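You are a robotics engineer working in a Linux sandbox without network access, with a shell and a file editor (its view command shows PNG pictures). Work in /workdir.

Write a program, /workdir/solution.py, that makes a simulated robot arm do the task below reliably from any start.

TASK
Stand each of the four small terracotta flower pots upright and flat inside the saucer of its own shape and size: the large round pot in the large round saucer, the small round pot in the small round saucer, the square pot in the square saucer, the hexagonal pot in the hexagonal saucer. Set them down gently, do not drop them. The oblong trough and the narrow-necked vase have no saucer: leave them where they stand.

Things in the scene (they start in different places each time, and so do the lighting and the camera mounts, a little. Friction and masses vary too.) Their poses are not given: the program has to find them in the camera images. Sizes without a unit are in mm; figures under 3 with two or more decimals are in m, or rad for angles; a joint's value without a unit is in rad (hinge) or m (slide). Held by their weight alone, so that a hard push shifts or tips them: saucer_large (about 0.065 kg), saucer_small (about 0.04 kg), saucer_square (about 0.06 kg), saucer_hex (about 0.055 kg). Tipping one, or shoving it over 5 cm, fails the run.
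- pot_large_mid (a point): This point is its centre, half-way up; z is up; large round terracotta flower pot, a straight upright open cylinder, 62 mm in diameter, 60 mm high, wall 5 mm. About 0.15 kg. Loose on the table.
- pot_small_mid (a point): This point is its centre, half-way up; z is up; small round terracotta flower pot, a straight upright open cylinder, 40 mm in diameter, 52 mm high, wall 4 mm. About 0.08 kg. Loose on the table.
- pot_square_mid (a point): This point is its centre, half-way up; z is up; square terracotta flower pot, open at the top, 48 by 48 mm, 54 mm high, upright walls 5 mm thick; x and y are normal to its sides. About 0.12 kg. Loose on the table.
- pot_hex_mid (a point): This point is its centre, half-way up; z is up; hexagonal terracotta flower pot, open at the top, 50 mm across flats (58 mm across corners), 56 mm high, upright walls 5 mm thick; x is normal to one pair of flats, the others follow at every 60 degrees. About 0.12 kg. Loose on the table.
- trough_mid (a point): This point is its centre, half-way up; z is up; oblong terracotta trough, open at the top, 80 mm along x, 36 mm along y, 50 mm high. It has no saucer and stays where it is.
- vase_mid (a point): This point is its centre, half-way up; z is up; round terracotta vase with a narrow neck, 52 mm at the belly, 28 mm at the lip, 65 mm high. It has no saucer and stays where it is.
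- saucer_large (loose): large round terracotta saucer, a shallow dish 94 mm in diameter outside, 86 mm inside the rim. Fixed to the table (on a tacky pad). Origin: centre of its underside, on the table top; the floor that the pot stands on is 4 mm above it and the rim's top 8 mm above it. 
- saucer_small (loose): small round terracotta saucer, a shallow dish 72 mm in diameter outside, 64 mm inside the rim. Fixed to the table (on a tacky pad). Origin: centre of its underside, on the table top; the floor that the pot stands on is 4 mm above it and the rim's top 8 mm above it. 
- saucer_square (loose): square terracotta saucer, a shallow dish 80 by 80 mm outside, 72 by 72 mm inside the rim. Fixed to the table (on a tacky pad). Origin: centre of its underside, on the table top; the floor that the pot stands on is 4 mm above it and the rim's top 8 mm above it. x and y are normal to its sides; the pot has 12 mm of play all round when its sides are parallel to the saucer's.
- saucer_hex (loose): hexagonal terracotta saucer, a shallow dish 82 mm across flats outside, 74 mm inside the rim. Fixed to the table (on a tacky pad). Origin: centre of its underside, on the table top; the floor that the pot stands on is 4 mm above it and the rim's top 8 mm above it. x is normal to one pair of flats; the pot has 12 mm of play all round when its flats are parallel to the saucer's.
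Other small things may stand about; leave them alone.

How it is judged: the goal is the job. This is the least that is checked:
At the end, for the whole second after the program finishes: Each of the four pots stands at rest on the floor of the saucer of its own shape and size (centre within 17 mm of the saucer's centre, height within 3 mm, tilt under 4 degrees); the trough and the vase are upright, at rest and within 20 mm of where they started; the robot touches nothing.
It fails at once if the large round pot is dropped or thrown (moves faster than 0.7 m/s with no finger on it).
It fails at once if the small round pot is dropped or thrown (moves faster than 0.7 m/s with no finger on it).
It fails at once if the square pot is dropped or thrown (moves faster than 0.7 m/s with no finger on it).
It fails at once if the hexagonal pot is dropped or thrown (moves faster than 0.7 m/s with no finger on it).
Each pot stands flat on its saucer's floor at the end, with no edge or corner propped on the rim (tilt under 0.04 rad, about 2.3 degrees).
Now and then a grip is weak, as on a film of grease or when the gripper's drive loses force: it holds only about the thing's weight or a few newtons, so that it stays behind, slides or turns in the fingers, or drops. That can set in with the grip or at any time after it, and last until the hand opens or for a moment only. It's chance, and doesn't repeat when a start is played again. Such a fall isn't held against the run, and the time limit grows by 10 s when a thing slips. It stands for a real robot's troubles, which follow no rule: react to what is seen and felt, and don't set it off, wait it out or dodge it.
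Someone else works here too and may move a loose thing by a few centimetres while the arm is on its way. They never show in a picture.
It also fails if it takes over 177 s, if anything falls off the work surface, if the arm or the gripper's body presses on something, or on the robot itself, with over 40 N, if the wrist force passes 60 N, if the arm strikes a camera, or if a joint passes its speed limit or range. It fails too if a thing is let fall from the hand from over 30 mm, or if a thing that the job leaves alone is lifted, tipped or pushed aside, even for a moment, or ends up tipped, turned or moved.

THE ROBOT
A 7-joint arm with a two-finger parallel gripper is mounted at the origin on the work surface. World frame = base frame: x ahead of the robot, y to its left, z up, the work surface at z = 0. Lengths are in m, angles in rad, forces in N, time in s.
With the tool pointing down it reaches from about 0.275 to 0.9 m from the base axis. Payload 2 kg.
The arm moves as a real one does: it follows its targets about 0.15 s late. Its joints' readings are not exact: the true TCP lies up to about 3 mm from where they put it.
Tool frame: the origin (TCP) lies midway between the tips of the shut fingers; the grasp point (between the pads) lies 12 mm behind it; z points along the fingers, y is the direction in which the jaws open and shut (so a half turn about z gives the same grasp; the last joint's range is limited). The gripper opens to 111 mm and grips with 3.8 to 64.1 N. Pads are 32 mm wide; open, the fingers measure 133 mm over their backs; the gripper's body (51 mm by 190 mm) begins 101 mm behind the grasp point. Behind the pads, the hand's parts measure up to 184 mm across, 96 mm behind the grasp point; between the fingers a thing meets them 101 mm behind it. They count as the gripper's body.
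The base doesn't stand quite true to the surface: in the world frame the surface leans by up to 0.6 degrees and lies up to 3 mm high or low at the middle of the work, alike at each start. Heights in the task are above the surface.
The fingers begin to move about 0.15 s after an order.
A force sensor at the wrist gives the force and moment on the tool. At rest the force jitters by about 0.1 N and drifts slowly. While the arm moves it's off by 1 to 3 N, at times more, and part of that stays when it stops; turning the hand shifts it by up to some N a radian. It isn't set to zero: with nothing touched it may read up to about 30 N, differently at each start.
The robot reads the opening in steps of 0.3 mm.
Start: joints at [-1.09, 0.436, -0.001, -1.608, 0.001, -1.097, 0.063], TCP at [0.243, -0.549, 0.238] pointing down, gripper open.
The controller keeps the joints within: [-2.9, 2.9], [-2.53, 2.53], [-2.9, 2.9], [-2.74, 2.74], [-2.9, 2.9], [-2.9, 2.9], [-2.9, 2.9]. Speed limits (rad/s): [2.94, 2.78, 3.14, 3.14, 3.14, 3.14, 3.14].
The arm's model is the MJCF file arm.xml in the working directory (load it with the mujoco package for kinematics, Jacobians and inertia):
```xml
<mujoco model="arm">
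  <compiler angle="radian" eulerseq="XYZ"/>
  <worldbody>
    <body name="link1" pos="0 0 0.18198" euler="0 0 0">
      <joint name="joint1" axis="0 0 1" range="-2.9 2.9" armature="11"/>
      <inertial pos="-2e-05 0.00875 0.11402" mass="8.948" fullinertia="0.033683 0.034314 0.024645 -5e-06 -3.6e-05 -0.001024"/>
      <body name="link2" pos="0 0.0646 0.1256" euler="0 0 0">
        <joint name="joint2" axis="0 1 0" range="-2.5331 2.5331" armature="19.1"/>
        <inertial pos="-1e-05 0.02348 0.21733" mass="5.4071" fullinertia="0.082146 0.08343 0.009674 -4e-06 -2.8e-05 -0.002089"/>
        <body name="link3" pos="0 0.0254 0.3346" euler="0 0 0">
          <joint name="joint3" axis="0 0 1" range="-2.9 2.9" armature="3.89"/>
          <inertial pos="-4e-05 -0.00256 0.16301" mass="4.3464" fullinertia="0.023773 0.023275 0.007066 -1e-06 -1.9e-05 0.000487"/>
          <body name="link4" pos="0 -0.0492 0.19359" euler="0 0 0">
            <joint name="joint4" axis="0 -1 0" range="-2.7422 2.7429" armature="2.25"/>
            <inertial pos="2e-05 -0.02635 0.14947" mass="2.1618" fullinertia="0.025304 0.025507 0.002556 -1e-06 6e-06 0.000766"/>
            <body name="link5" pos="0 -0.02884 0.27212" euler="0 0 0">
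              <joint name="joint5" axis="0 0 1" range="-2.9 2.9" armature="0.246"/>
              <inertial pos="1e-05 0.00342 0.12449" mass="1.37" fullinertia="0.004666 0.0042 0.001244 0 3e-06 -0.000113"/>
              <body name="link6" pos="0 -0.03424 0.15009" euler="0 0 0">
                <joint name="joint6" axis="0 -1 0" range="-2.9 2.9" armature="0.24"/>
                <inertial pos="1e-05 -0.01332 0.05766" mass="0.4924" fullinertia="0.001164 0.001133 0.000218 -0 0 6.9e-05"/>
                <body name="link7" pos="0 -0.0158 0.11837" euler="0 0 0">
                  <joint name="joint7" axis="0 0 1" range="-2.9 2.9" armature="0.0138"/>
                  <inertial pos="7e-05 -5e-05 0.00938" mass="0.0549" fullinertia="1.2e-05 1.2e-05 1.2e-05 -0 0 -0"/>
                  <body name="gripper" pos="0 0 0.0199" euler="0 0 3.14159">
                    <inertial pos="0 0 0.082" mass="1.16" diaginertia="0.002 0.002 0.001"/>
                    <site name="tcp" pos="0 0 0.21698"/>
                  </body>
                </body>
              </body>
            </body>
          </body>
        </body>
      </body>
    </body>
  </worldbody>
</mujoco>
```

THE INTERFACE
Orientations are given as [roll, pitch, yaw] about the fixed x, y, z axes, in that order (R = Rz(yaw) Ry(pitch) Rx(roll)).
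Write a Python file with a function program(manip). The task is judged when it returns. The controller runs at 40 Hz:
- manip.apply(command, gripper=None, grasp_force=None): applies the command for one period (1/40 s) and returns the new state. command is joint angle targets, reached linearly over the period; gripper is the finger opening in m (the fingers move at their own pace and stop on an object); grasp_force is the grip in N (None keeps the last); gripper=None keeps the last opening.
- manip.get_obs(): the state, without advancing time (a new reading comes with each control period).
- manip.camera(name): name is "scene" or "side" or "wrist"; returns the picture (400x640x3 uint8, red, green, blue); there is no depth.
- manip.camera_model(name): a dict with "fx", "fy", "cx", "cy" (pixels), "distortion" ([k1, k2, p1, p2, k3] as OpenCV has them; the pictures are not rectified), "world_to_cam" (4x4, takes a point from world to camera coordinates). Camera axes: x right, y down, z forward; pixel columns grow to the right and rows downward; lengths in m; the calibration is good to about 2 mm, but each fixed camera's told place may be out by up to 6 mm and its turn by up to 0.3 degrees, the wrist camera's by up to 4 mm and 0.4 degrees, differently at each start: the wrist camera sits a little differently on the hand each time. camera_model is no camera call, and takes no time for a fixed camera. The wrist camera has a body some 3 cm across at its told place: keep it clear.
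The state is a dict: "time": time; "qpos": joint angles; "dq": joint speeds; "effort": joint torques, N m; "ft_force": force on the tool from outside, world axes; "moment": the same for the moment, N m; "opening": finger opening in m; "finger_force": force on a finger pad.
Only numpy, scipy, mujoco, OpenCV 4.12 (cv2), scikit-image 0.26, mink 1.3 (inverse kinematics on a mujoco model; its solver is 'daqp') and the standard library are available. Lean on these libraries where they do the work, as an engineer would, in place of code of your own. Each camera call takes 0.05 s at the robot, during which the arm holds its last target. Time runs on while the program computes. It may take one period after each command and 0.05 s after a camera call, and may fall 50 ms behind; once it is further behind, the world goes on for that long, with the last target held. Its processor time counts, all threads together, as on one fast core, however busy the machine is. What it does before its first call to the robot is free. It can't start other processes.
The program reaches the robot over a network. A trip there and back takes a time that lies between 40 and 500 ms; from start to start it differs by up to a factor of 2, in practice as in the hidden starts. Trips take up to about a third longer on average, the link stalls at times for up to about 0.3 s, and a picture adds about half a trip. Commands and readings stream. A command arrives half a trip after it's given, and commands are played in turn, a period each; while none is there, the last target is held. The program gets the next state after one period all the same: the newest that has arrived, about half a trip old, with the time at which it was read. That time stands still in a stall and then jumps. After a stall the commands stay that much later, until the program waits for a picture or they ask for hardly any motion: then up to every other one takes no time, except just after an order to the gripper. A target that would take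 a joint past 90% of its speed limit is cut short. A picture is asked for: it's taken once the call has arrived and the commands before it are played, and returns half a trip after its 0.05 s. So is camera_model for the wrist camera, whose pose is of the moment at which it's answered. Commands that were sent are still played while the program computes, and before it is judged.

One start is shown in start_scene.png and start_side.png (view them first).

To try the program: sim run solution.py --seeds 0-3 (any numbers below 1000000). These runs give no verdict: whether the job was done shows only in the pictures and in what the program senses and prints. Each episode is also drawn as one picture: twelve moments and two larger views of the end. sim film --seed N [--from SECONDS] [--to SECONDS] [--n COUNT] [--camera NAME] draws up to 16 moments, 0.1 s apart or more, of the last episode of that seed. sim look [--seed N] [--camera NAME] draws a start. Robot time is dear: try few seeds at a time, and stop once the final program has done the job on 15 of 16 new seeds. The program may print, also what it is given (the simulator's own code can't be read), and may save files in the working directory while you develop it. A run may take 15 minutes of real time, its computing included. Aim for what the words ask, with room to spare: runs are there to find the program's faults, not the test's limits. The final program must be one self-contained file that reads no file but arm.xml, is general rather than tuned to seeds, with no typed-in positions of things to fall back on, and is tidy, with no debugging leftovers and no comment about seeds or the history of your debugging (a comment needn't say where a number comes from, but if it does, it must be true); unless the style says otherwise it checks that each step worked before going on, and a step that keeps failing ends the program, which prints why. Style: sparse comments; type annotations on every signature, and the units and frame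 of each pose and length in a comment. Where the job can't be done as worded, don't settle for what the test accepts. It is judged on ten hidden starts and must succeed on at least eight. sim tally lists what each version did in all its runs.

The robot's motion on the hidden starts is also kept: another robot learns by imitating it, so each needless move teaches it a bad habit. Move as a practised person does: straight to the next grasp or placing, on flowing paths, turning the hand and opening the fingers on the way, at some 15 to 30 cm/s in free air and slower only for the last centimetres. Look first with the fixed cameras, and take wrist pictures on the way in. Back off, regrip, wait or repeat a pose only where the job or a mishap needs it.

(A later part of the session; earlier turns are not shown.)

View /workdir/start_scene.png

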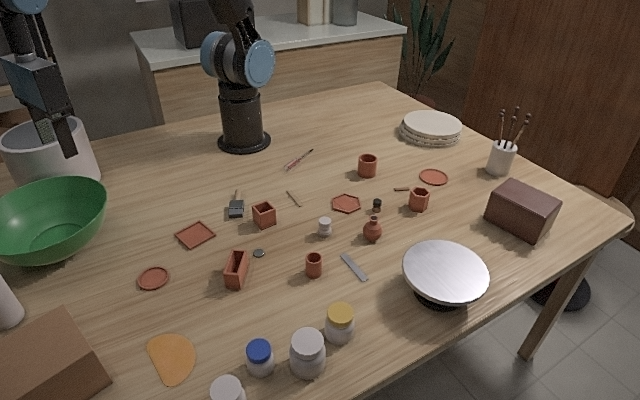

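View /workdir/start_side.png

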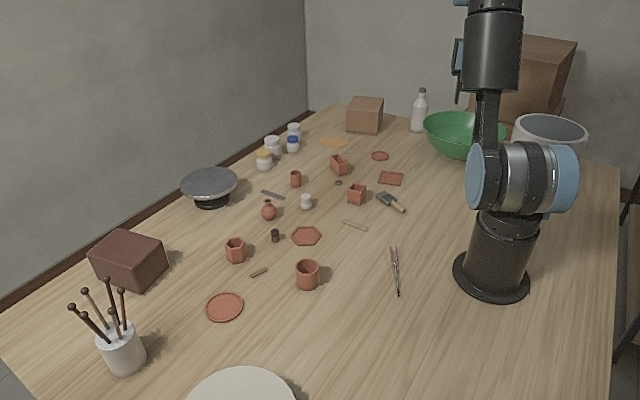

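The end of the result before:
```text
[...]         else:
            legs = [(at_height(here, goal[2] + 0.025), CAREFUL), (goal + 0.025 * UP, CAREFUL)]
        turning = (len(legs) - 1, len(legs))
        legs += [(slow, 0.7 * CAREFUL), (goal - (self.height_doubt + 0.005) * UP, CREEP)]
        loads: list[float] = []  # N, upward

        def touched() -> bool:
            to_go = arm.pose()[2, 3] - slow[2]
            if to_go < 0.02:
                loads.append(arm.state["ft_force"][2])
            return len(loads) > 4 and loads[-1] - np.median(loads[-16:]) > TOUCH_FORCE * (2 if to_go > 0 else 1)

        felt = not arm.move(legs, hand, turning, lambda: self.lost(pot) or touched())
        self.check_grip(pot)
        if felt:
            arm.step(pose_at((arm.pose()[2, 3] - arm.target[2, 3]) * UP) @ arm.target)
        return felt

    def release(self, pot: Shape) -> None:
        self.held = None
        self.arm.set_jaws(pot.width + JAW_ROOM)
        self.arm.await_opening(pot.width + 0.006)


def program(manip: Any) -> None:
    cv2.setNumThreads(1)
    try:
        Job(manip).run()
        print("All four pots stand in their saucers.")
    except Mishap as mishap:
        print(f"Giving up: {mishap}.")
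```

```bash
cd /workdir; PYTHONPATH=dev python - <<'E'
from ed import *
rep("CLEAR_HEIGHT = 0.092  # m, world z of the lowest point of hand or load in transit","CLEAR_HEIGHT = 0.092  # m, world z of the empty fingertips in transit\nLOAD_HEIGHT = 0.072  # m, world z of a carried pot's underside should it slide to the very fingertips")
rep("        hand = pose_at(at_height(self.things[saucer][:3, 3], CLEAR_HEIGHT + self.held[2, 3]), yaws[costs.argmin()]) @ POINT_DOWN\n",
"        above = at_height(self.things[saucer][:3, 3], LOAD_HEIGHT + pot.height)\n        hand = pose_at(above, yaws[costs.argmin()]) @ POINT_DOWN\n")
rep("        seen = self.arm.sees(transform(np.linalg.inv(hand), edge - offsets[:, None]), transform(self.held, pot.corners))\n",
"        edges = transform(np.linalg.inv(hand), edge - offsets[:, None])  # m, tool frame\n        seen = self.arm.sees(edges, transform(self.held, pot.corners))\n")
rep("(hand[:3, 3] + offsets - here)","(above + offsets - here)")
rep("        tall = [transform(self.things[shape], shape.corners) for shape in (*SAUCER_OF, TROUGH, VASE) if shape is not pot]","        tall = [transform(self.things[shape], shape.corners)\n                for shape in (*SAUCER_OF, TROUGH, VASE) if shape is not pot]")
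rep("        return self.move([(at_height(there + share * (here - there), here[2]), FAST), (there, FAST)], goal, (0, 2), stop)","        crest = at_height(there + share * (here - there), here[2])\n        return self.move([(crest, FAST), (there, FAST)], goal, (0, 2), stop)")
rep("edge_level: float = 0.42","edge_level: float")
rep("np.linalg.inv(self.pose())}, 0.52)","np.linalg.inv(self.pose())}, WRIST_EDGE)")
rep('''        return View(picture, {**self.lens, "world_to_cam": self.tool_to_cam @ np.linalg.inv(self.pose())}, WRIST_EDGE)''','''        world_to_cam = self.tool_to_cam @ np.linalg.inv(self.pose())
        return View(picture, {**self.lens, "world_to_cam": world_to_cam}, WRIST_EDGE)''')
rep("self.manip.camera_model(name)) for name","self.manip.camera_model(name), FIXED_EDGE)\n                for name")
rep("MAX_TRIES = 6","FIXED_EDGE, WRIST_EDGE = 0.42, 0.52  # share of a thing's redness at which its edge is drawn\nMAX_TRIES = 6  # for each pot")
between("    def turn_cost(","    def placing_costs","")
rep("class Job:",'''def turn_cost(start: Array, start_yaw: Array | float, end: Array, end_yaw: Array) -> Array:
    """Cost of going between two points (m) and hand yaws (rad): mainly the last joint's travel."""
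    start_twist, end_twist = wrap(start_yaw - bearing(start)), wrap(end_yaw - bearing(end))
    too_far = np.abs(end_twist + bearing(end) - start_twist - bearing(start)) > 3.0
    return np.abs(end_twist - start_twist) + 0.5 * end_twist ** 2 + 100 * too_far


class Job:''')
import ed; ed.s=ed.s.replace("self.turn_cost","turn_cost")
rep("0))  # saucer frame","0))  # m, saucer frame")
rep("from which that shows past the pot","where the wrist camera sees enough of it")
save()
E
sim run solution.py --seeds 100-107
```

```text
seed 100: ran (38.48 s, 0.28 s of it while the program computed)
  peaks (forces smoothed over 0.04 s; joint_speed as a share of its limit): {'wrist_N': 17.71, 'joint_speed': 0.29}
  printed:
    All four pots stand in their saucers.
seed 101: ran (42.72 s, 0.28 s of it while the program computed)
  peaks (forces smoothed over 0.04 s; joint_speed as a share of its limit): {'wrist_N': 18.49, 'joint_speed': 0.27}
  printed:
    hexagonal pot: it slipped out of the fingers
    All four pots stand in their saucers.
seed 102: ran (43.54 s, 0.39 s of it while the program computed)
  peaks (forces smoothed over 0.04 s; joint_speed as a share of its limit): {'wrist_N': 20.34, 'joint_speed': 0.25}; upsets: ['pot_large was moved 26 mm at 13.2 s']
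  printed:
    small pot: it slipped out of the fingers
    small pot: it slipped out of the fingers
    All four pots stand in their saucers.
seed 103: ran (40.9 s, 0.23 s of it while the program computed)
  peaks (forces smoothed over 0.04 s; joint_speed as a share of its limit): {'wrist_N': 20.62, 'joint_speed': 0.23}; upsets: ['pot_large was moved 18 mm at 1.9 s']
  printed:
    large pot: it slipped out of the fingers
    All four pots stand in their saucers.
seed 104: ran (41.71 s, 0.23 s of it while the program computed)
  peaks (forces smoothed over 0.04 s; joint_speed as a share of its limit): {'wrist_N': 17.61, 'joint_speed': 0.23}
  printed:
    square pot: it slipped out of the fingers
    All four pots stand in their saucers.
seed 105: ran (44.35 s, 0.3 s of it while the program computed)
  peaks (forces smoothed over 0.04 s; joint_speed as a share of its limit): {'wrist_N': 18.16, 'joint_speed': 0.26}; upsets: ['pot_large was moved 29 mm at 34.3 s']
  printed:
    square pot: it slipped out of the fingers
    small pot: it slipped out of the fingers
    All four pots stand in their saucers.
seed 106: ran (37.84 s, 0.27 s of it while the program computed)
  peaks (forces smoothed over 0.04 s; joint_speed as a share of its limit): {'wrist_N': 17.24, 'joint_speed': 0.24}
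  printed:
    All four pots stand in their saucers.
seed 107: ran (39.35 s, 0.44 s of it while the program computed)
  peaks (forces smoothed over 0.04 s; joint_speed as a share of its limit): {'wrist_N': 20.65, 'joint_speed': 0.2}
  printed:
    All four pots stand in their saucers.
seed 100 drawn, picture: /workdir/pics/film_35_100.png
seed 101 drawn, picture: /workdir/pics/film_35_101.png
seed 102 drawn, picture: /workdir/pics/film_35_102.png
seed 103 drawn, picture: /workdir/pics/film_35_103.png
seed 104 drawn, picture: /workdir/pics/film_35_104.png
seed 105 drawn, picture: /workdir/pics/film_35_105.png
seed 106 drawn, picture: /workdir/pics/film_35_106.png
seed 107 drawn, picture: /workdir/pics/film_35_107.png
8 run
```

```bash
cd /workdir; cat > dev/m.py <<'E'
import cv2,sys,glob,numpy as np
T=[]
for s in range(int(sys.argv[1]),int(sys.argv[2])+1):
    im=cv2.imread(sorted(glob.glob(f'pics/film_*_{s}.png'))[-1])
    T.append(cv2.putText(np.hstack([cv2.resize(im[810:1020,200:380],(360,420),interpolation=2),cv2.resize(im[825:1035,735:1035],(600,420),interpolation=2)]),str(s),(5,25),0,.8,(255,0,0),2))
cv2.imwrite('dev/o.png',np.vstack([np.hstack(T[i:i+2]) for i in range(0,len(T),2)]))
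E
python dev/m.py 100 107
```

View /workdir/dev/o.png

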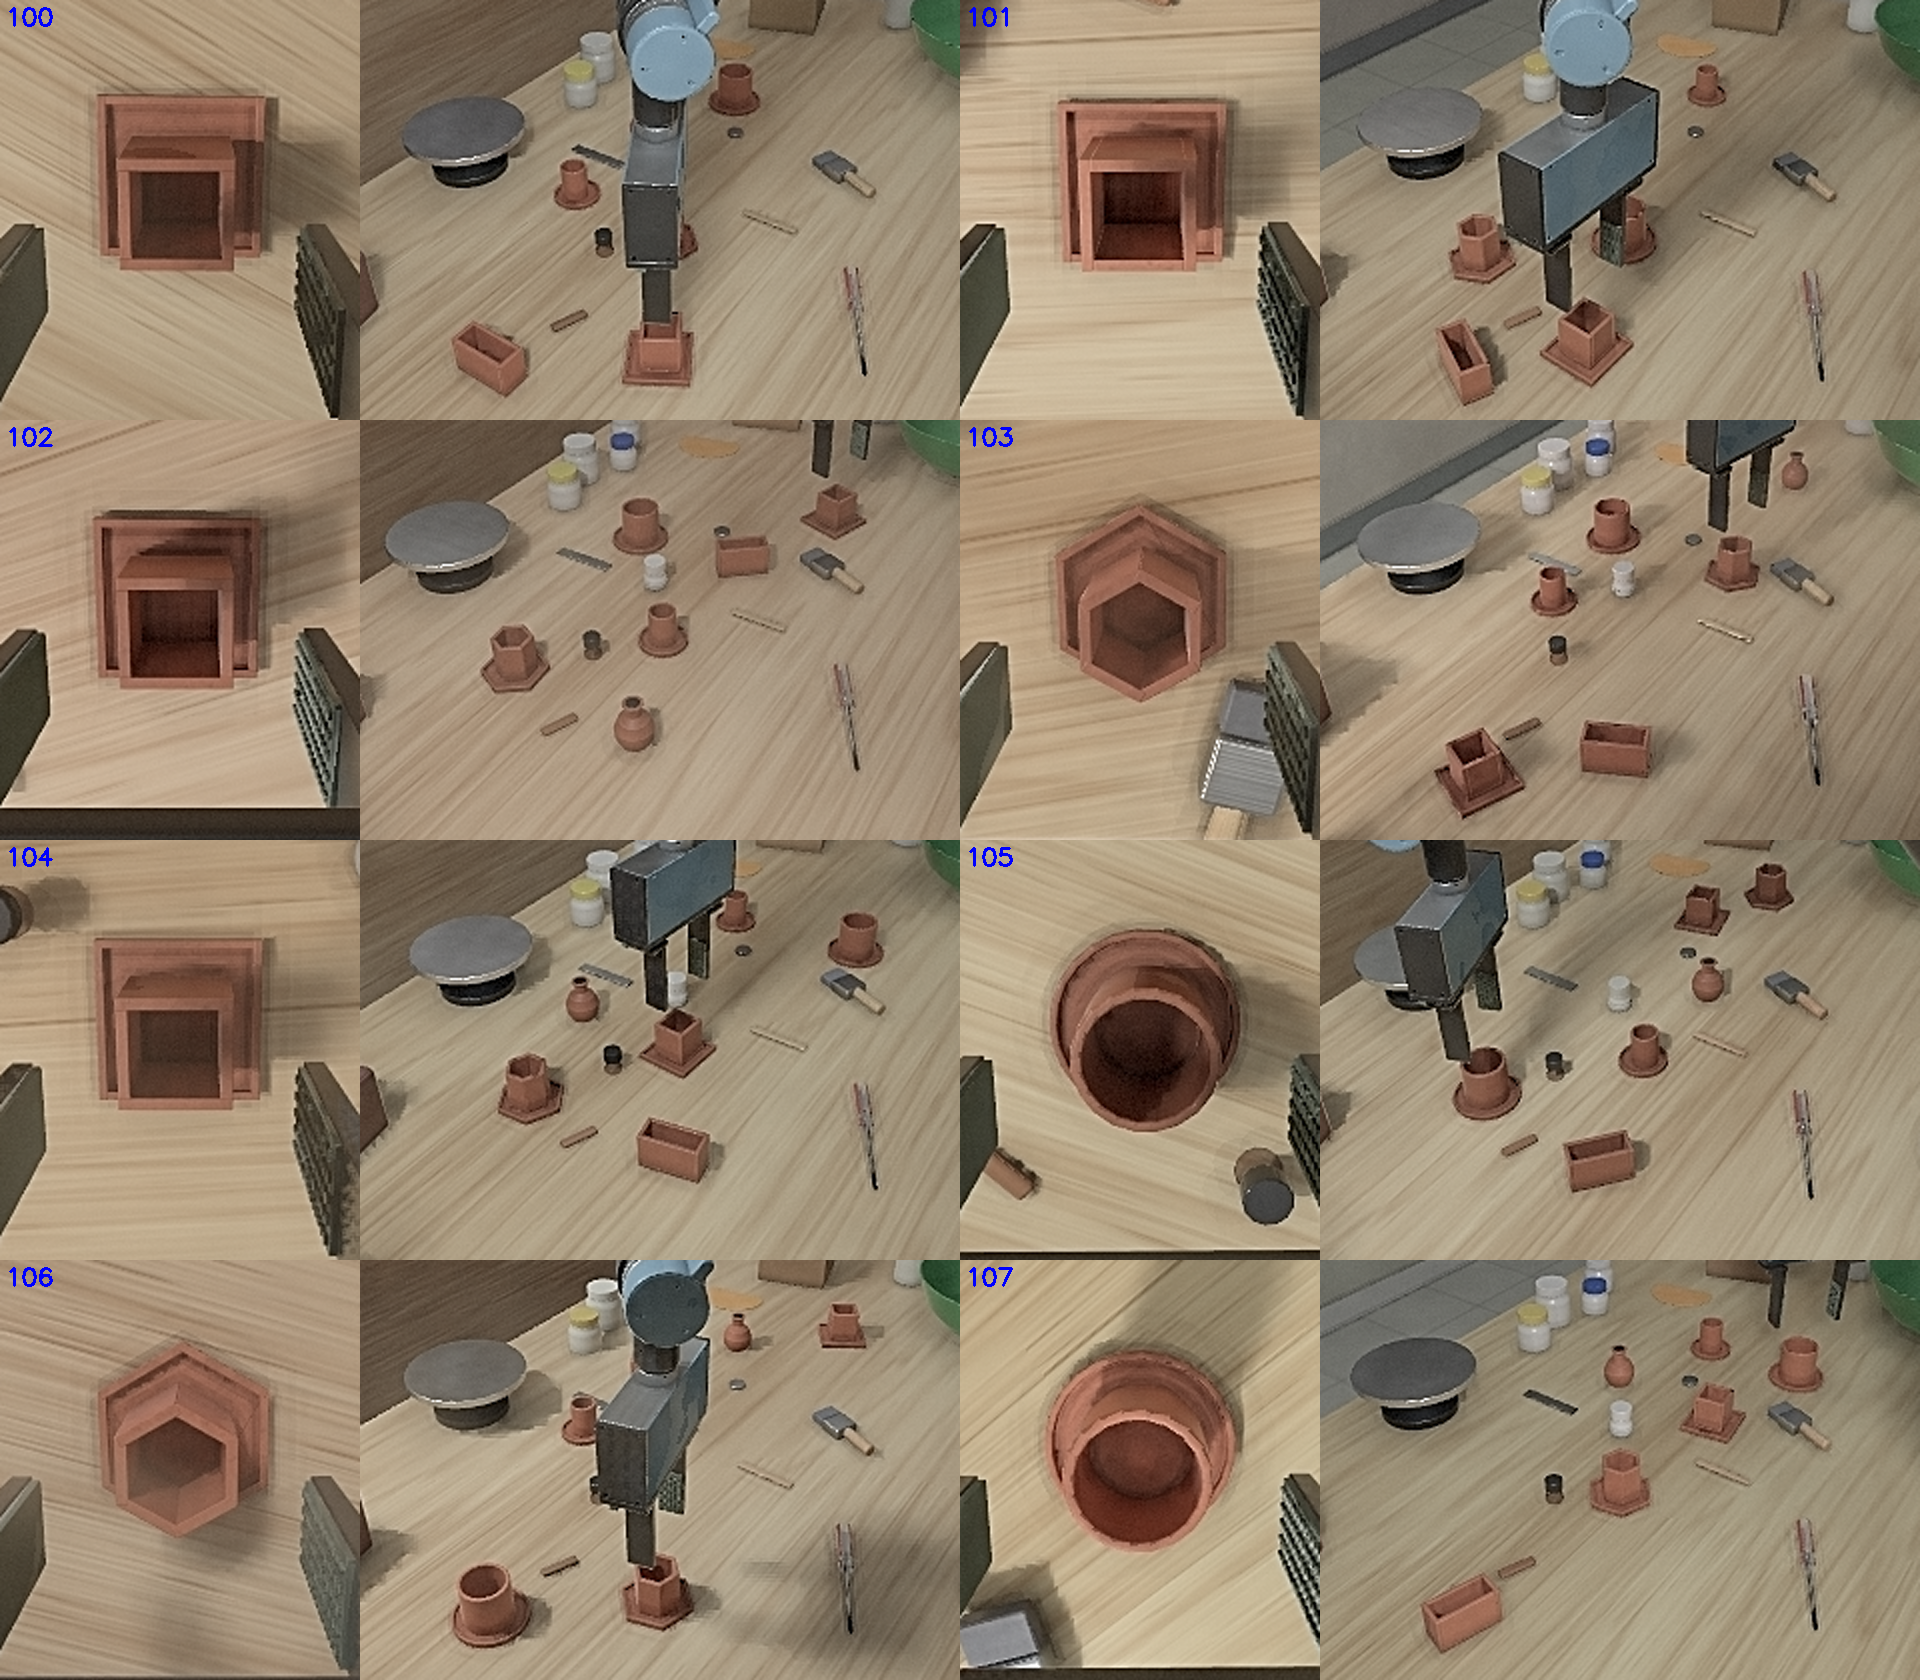

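```bash
cd /workdir; sim run solution.py --seeds 108-115 | grep -v drawn; python dev/m.py 108 115; sim tally
```

View /workdir/dev/o.png

```text
seed 108: ran (37.58 s, 0.25 s of it while the program computed)
  peaks (forces smoothed over 0.04 s; joint_speed as a share of its limit): {'wrist_N': 16.76, 'joint_speed': 0.28}; upsets: ['pot_large was moved 27 mm at 10.2 s']
  printed:
    All four pots stand in their saucers.
seed 109: ran (40.39 s, 0.58 s of it while the program computed)
  peaks (forces smoothed over 0.04 s; joint_speed as a share of its limit): {'wrist_N': 19.16, 'joint_speed': 0.23}
  printed:
    All four pots stand in their saucers.
seed 110: ran (40.1 s, 0.42 s of it while the program computed)
  peaks (forces smoothed over 0.04 s; joint_speed as a share of its limit): {'wrist_N': 18.86, 'joint_speed': 0.39}
  printed:
    All four pots stand in their saucers.
seed 111: ran (37.42 s, 0.25 s of it while the program computed)
  peaks (forces smoothed over 0.04 s; joint_speed as a share of its limit): {'wrist_N': 16.31, 'joint_speed': 0.22}
  printed:
    All four pots stand in their saucers.
seed 112: ran (39.51 s, 0.2 s of it while the program computed)
  peaks (forces smoothed over 0.04 s; joint_speed as a share of its limit): {'wrist_N': 17.32, 'joint_speed': 0.3}
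  printed:
    All four pots stand in their saucers.
seed 113: ran (47.44 s, 0.24 s of it while the program computed)
  peaks (forces smoothed over 0.04 s; joint_speed as a share of its limit): {'wrist_N': 19.1, 'joint_speed': 0.24}
  printed:
    large pot: it slipped out of the fingers
    large pot: it slipped out of the fingers
    All four pots stand in their saucers.
seed 114: ran (39.92 s, 0.25 s of it while the program computed)
  peaks (forces smoothed over 0.04 s; joint_speed as a share of its limit): {'wrist_N': 18.06, 'joint_speed': 0.21}
  printed:
    All four pots stand in their saucers.
seed 115: ran (40.0 s, 0.42 s of it while the program computed)
  peaks (forces smoothed over 0.04 s; joint_speed as a share of its limit): {'wrist_N': 16.53, 'joint_speed': 0.24}
  printed:
    All four pots stand in their saucers.
8 run
version 1, dev/probe.py: 2 runs, on seeds 0-1; peak wrist force 0 N, highest fall 0 mm, largest shift of a thing to be left alone 0 mm
version 2, dev/probe.py: 10 runs, on seeds 2-11; peak wrist force 0 N, highest fall 0 mm, largest shift of a thing to be left alone 0 mm
version 3, dev/v1.py: 2 runs, on seeds 0-1; peak wrist force 39 N, highest fall 0 mm, largest shift of a thing to be left alone 0 mm
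version 4, dev/v.py: 4 runs, on seeds 2-5; peak wrist force 12 N, highest fall 0 mm, largest shift of a thing to be left alone 0 mm
version 5, dev/v.py: 6 runs, on seeds 4-9; peak wrist force 13 N, highest fall 0 mm, largest shift of a thing to be left alone 0 mm
version 6, dev/vi.py: 2 runs, on seeds 10-11; peak wrist force 67 N, highest fall 75 mm, largest shift of a thing to be left alone 4 mm
version 7, dev/vj.py: 1 runs, on seeds 12; peak wrist force 18 N, highest fall 0 mm, largest shift of a thing to be left alone 0 mm
version 8, solution.py as it stands: 16 runs, on seeds 100-115; peak wrist force 21 N, highest fall 0 mm, largest shift of a thing to be left alone 0 mm
```

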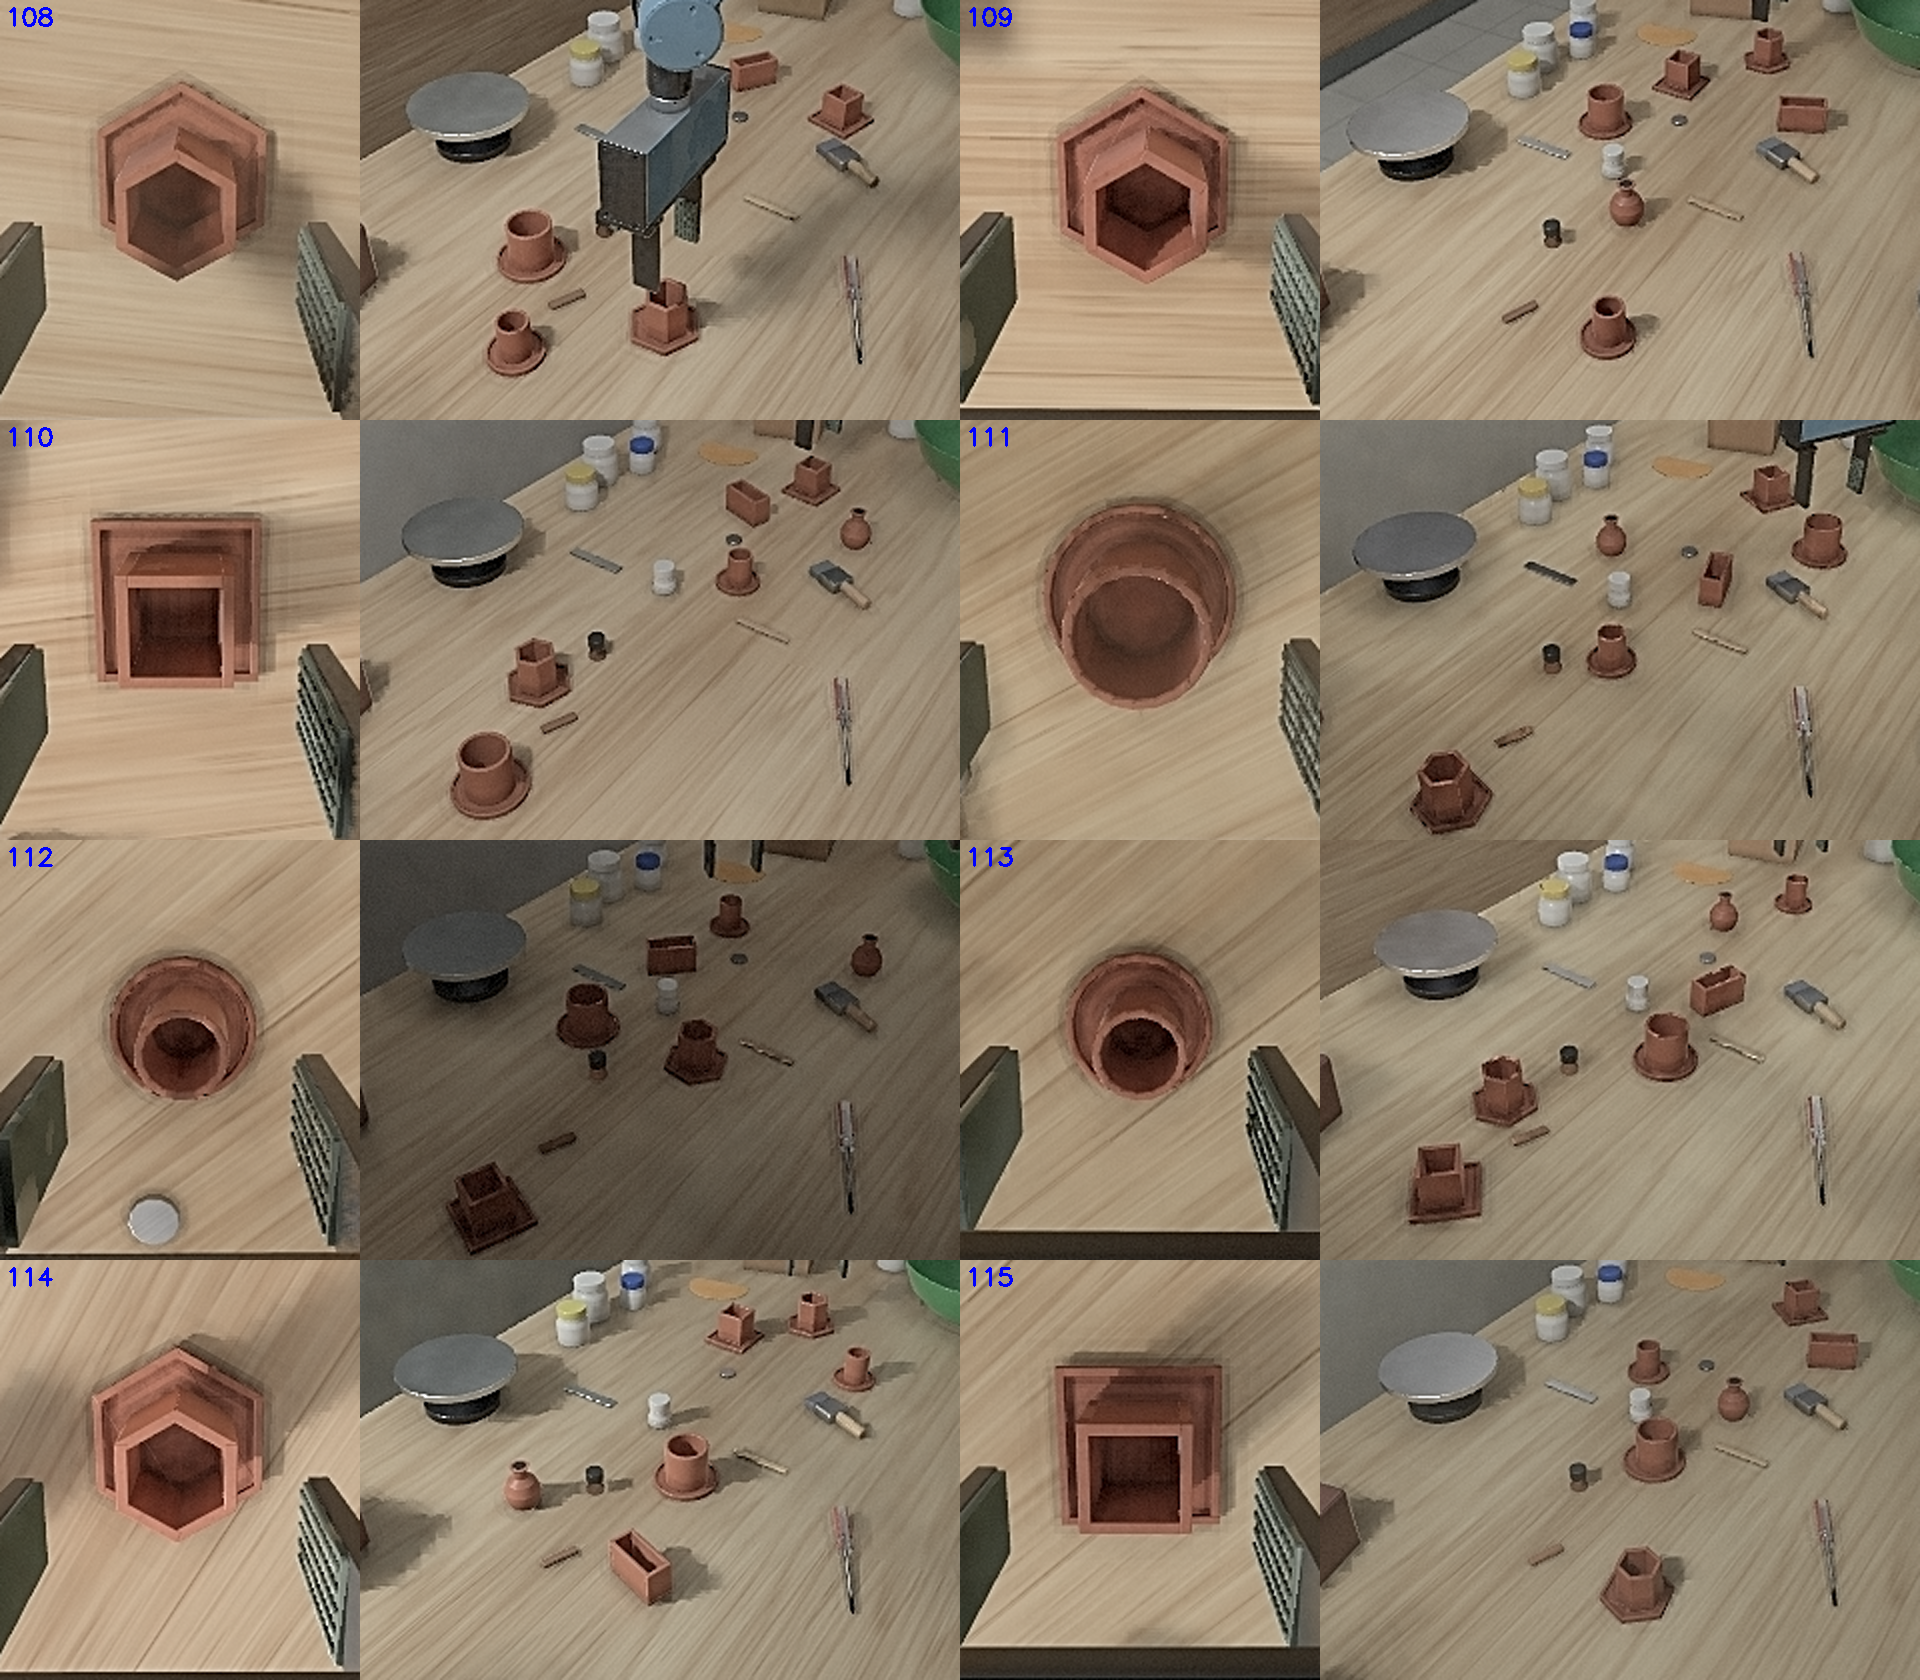

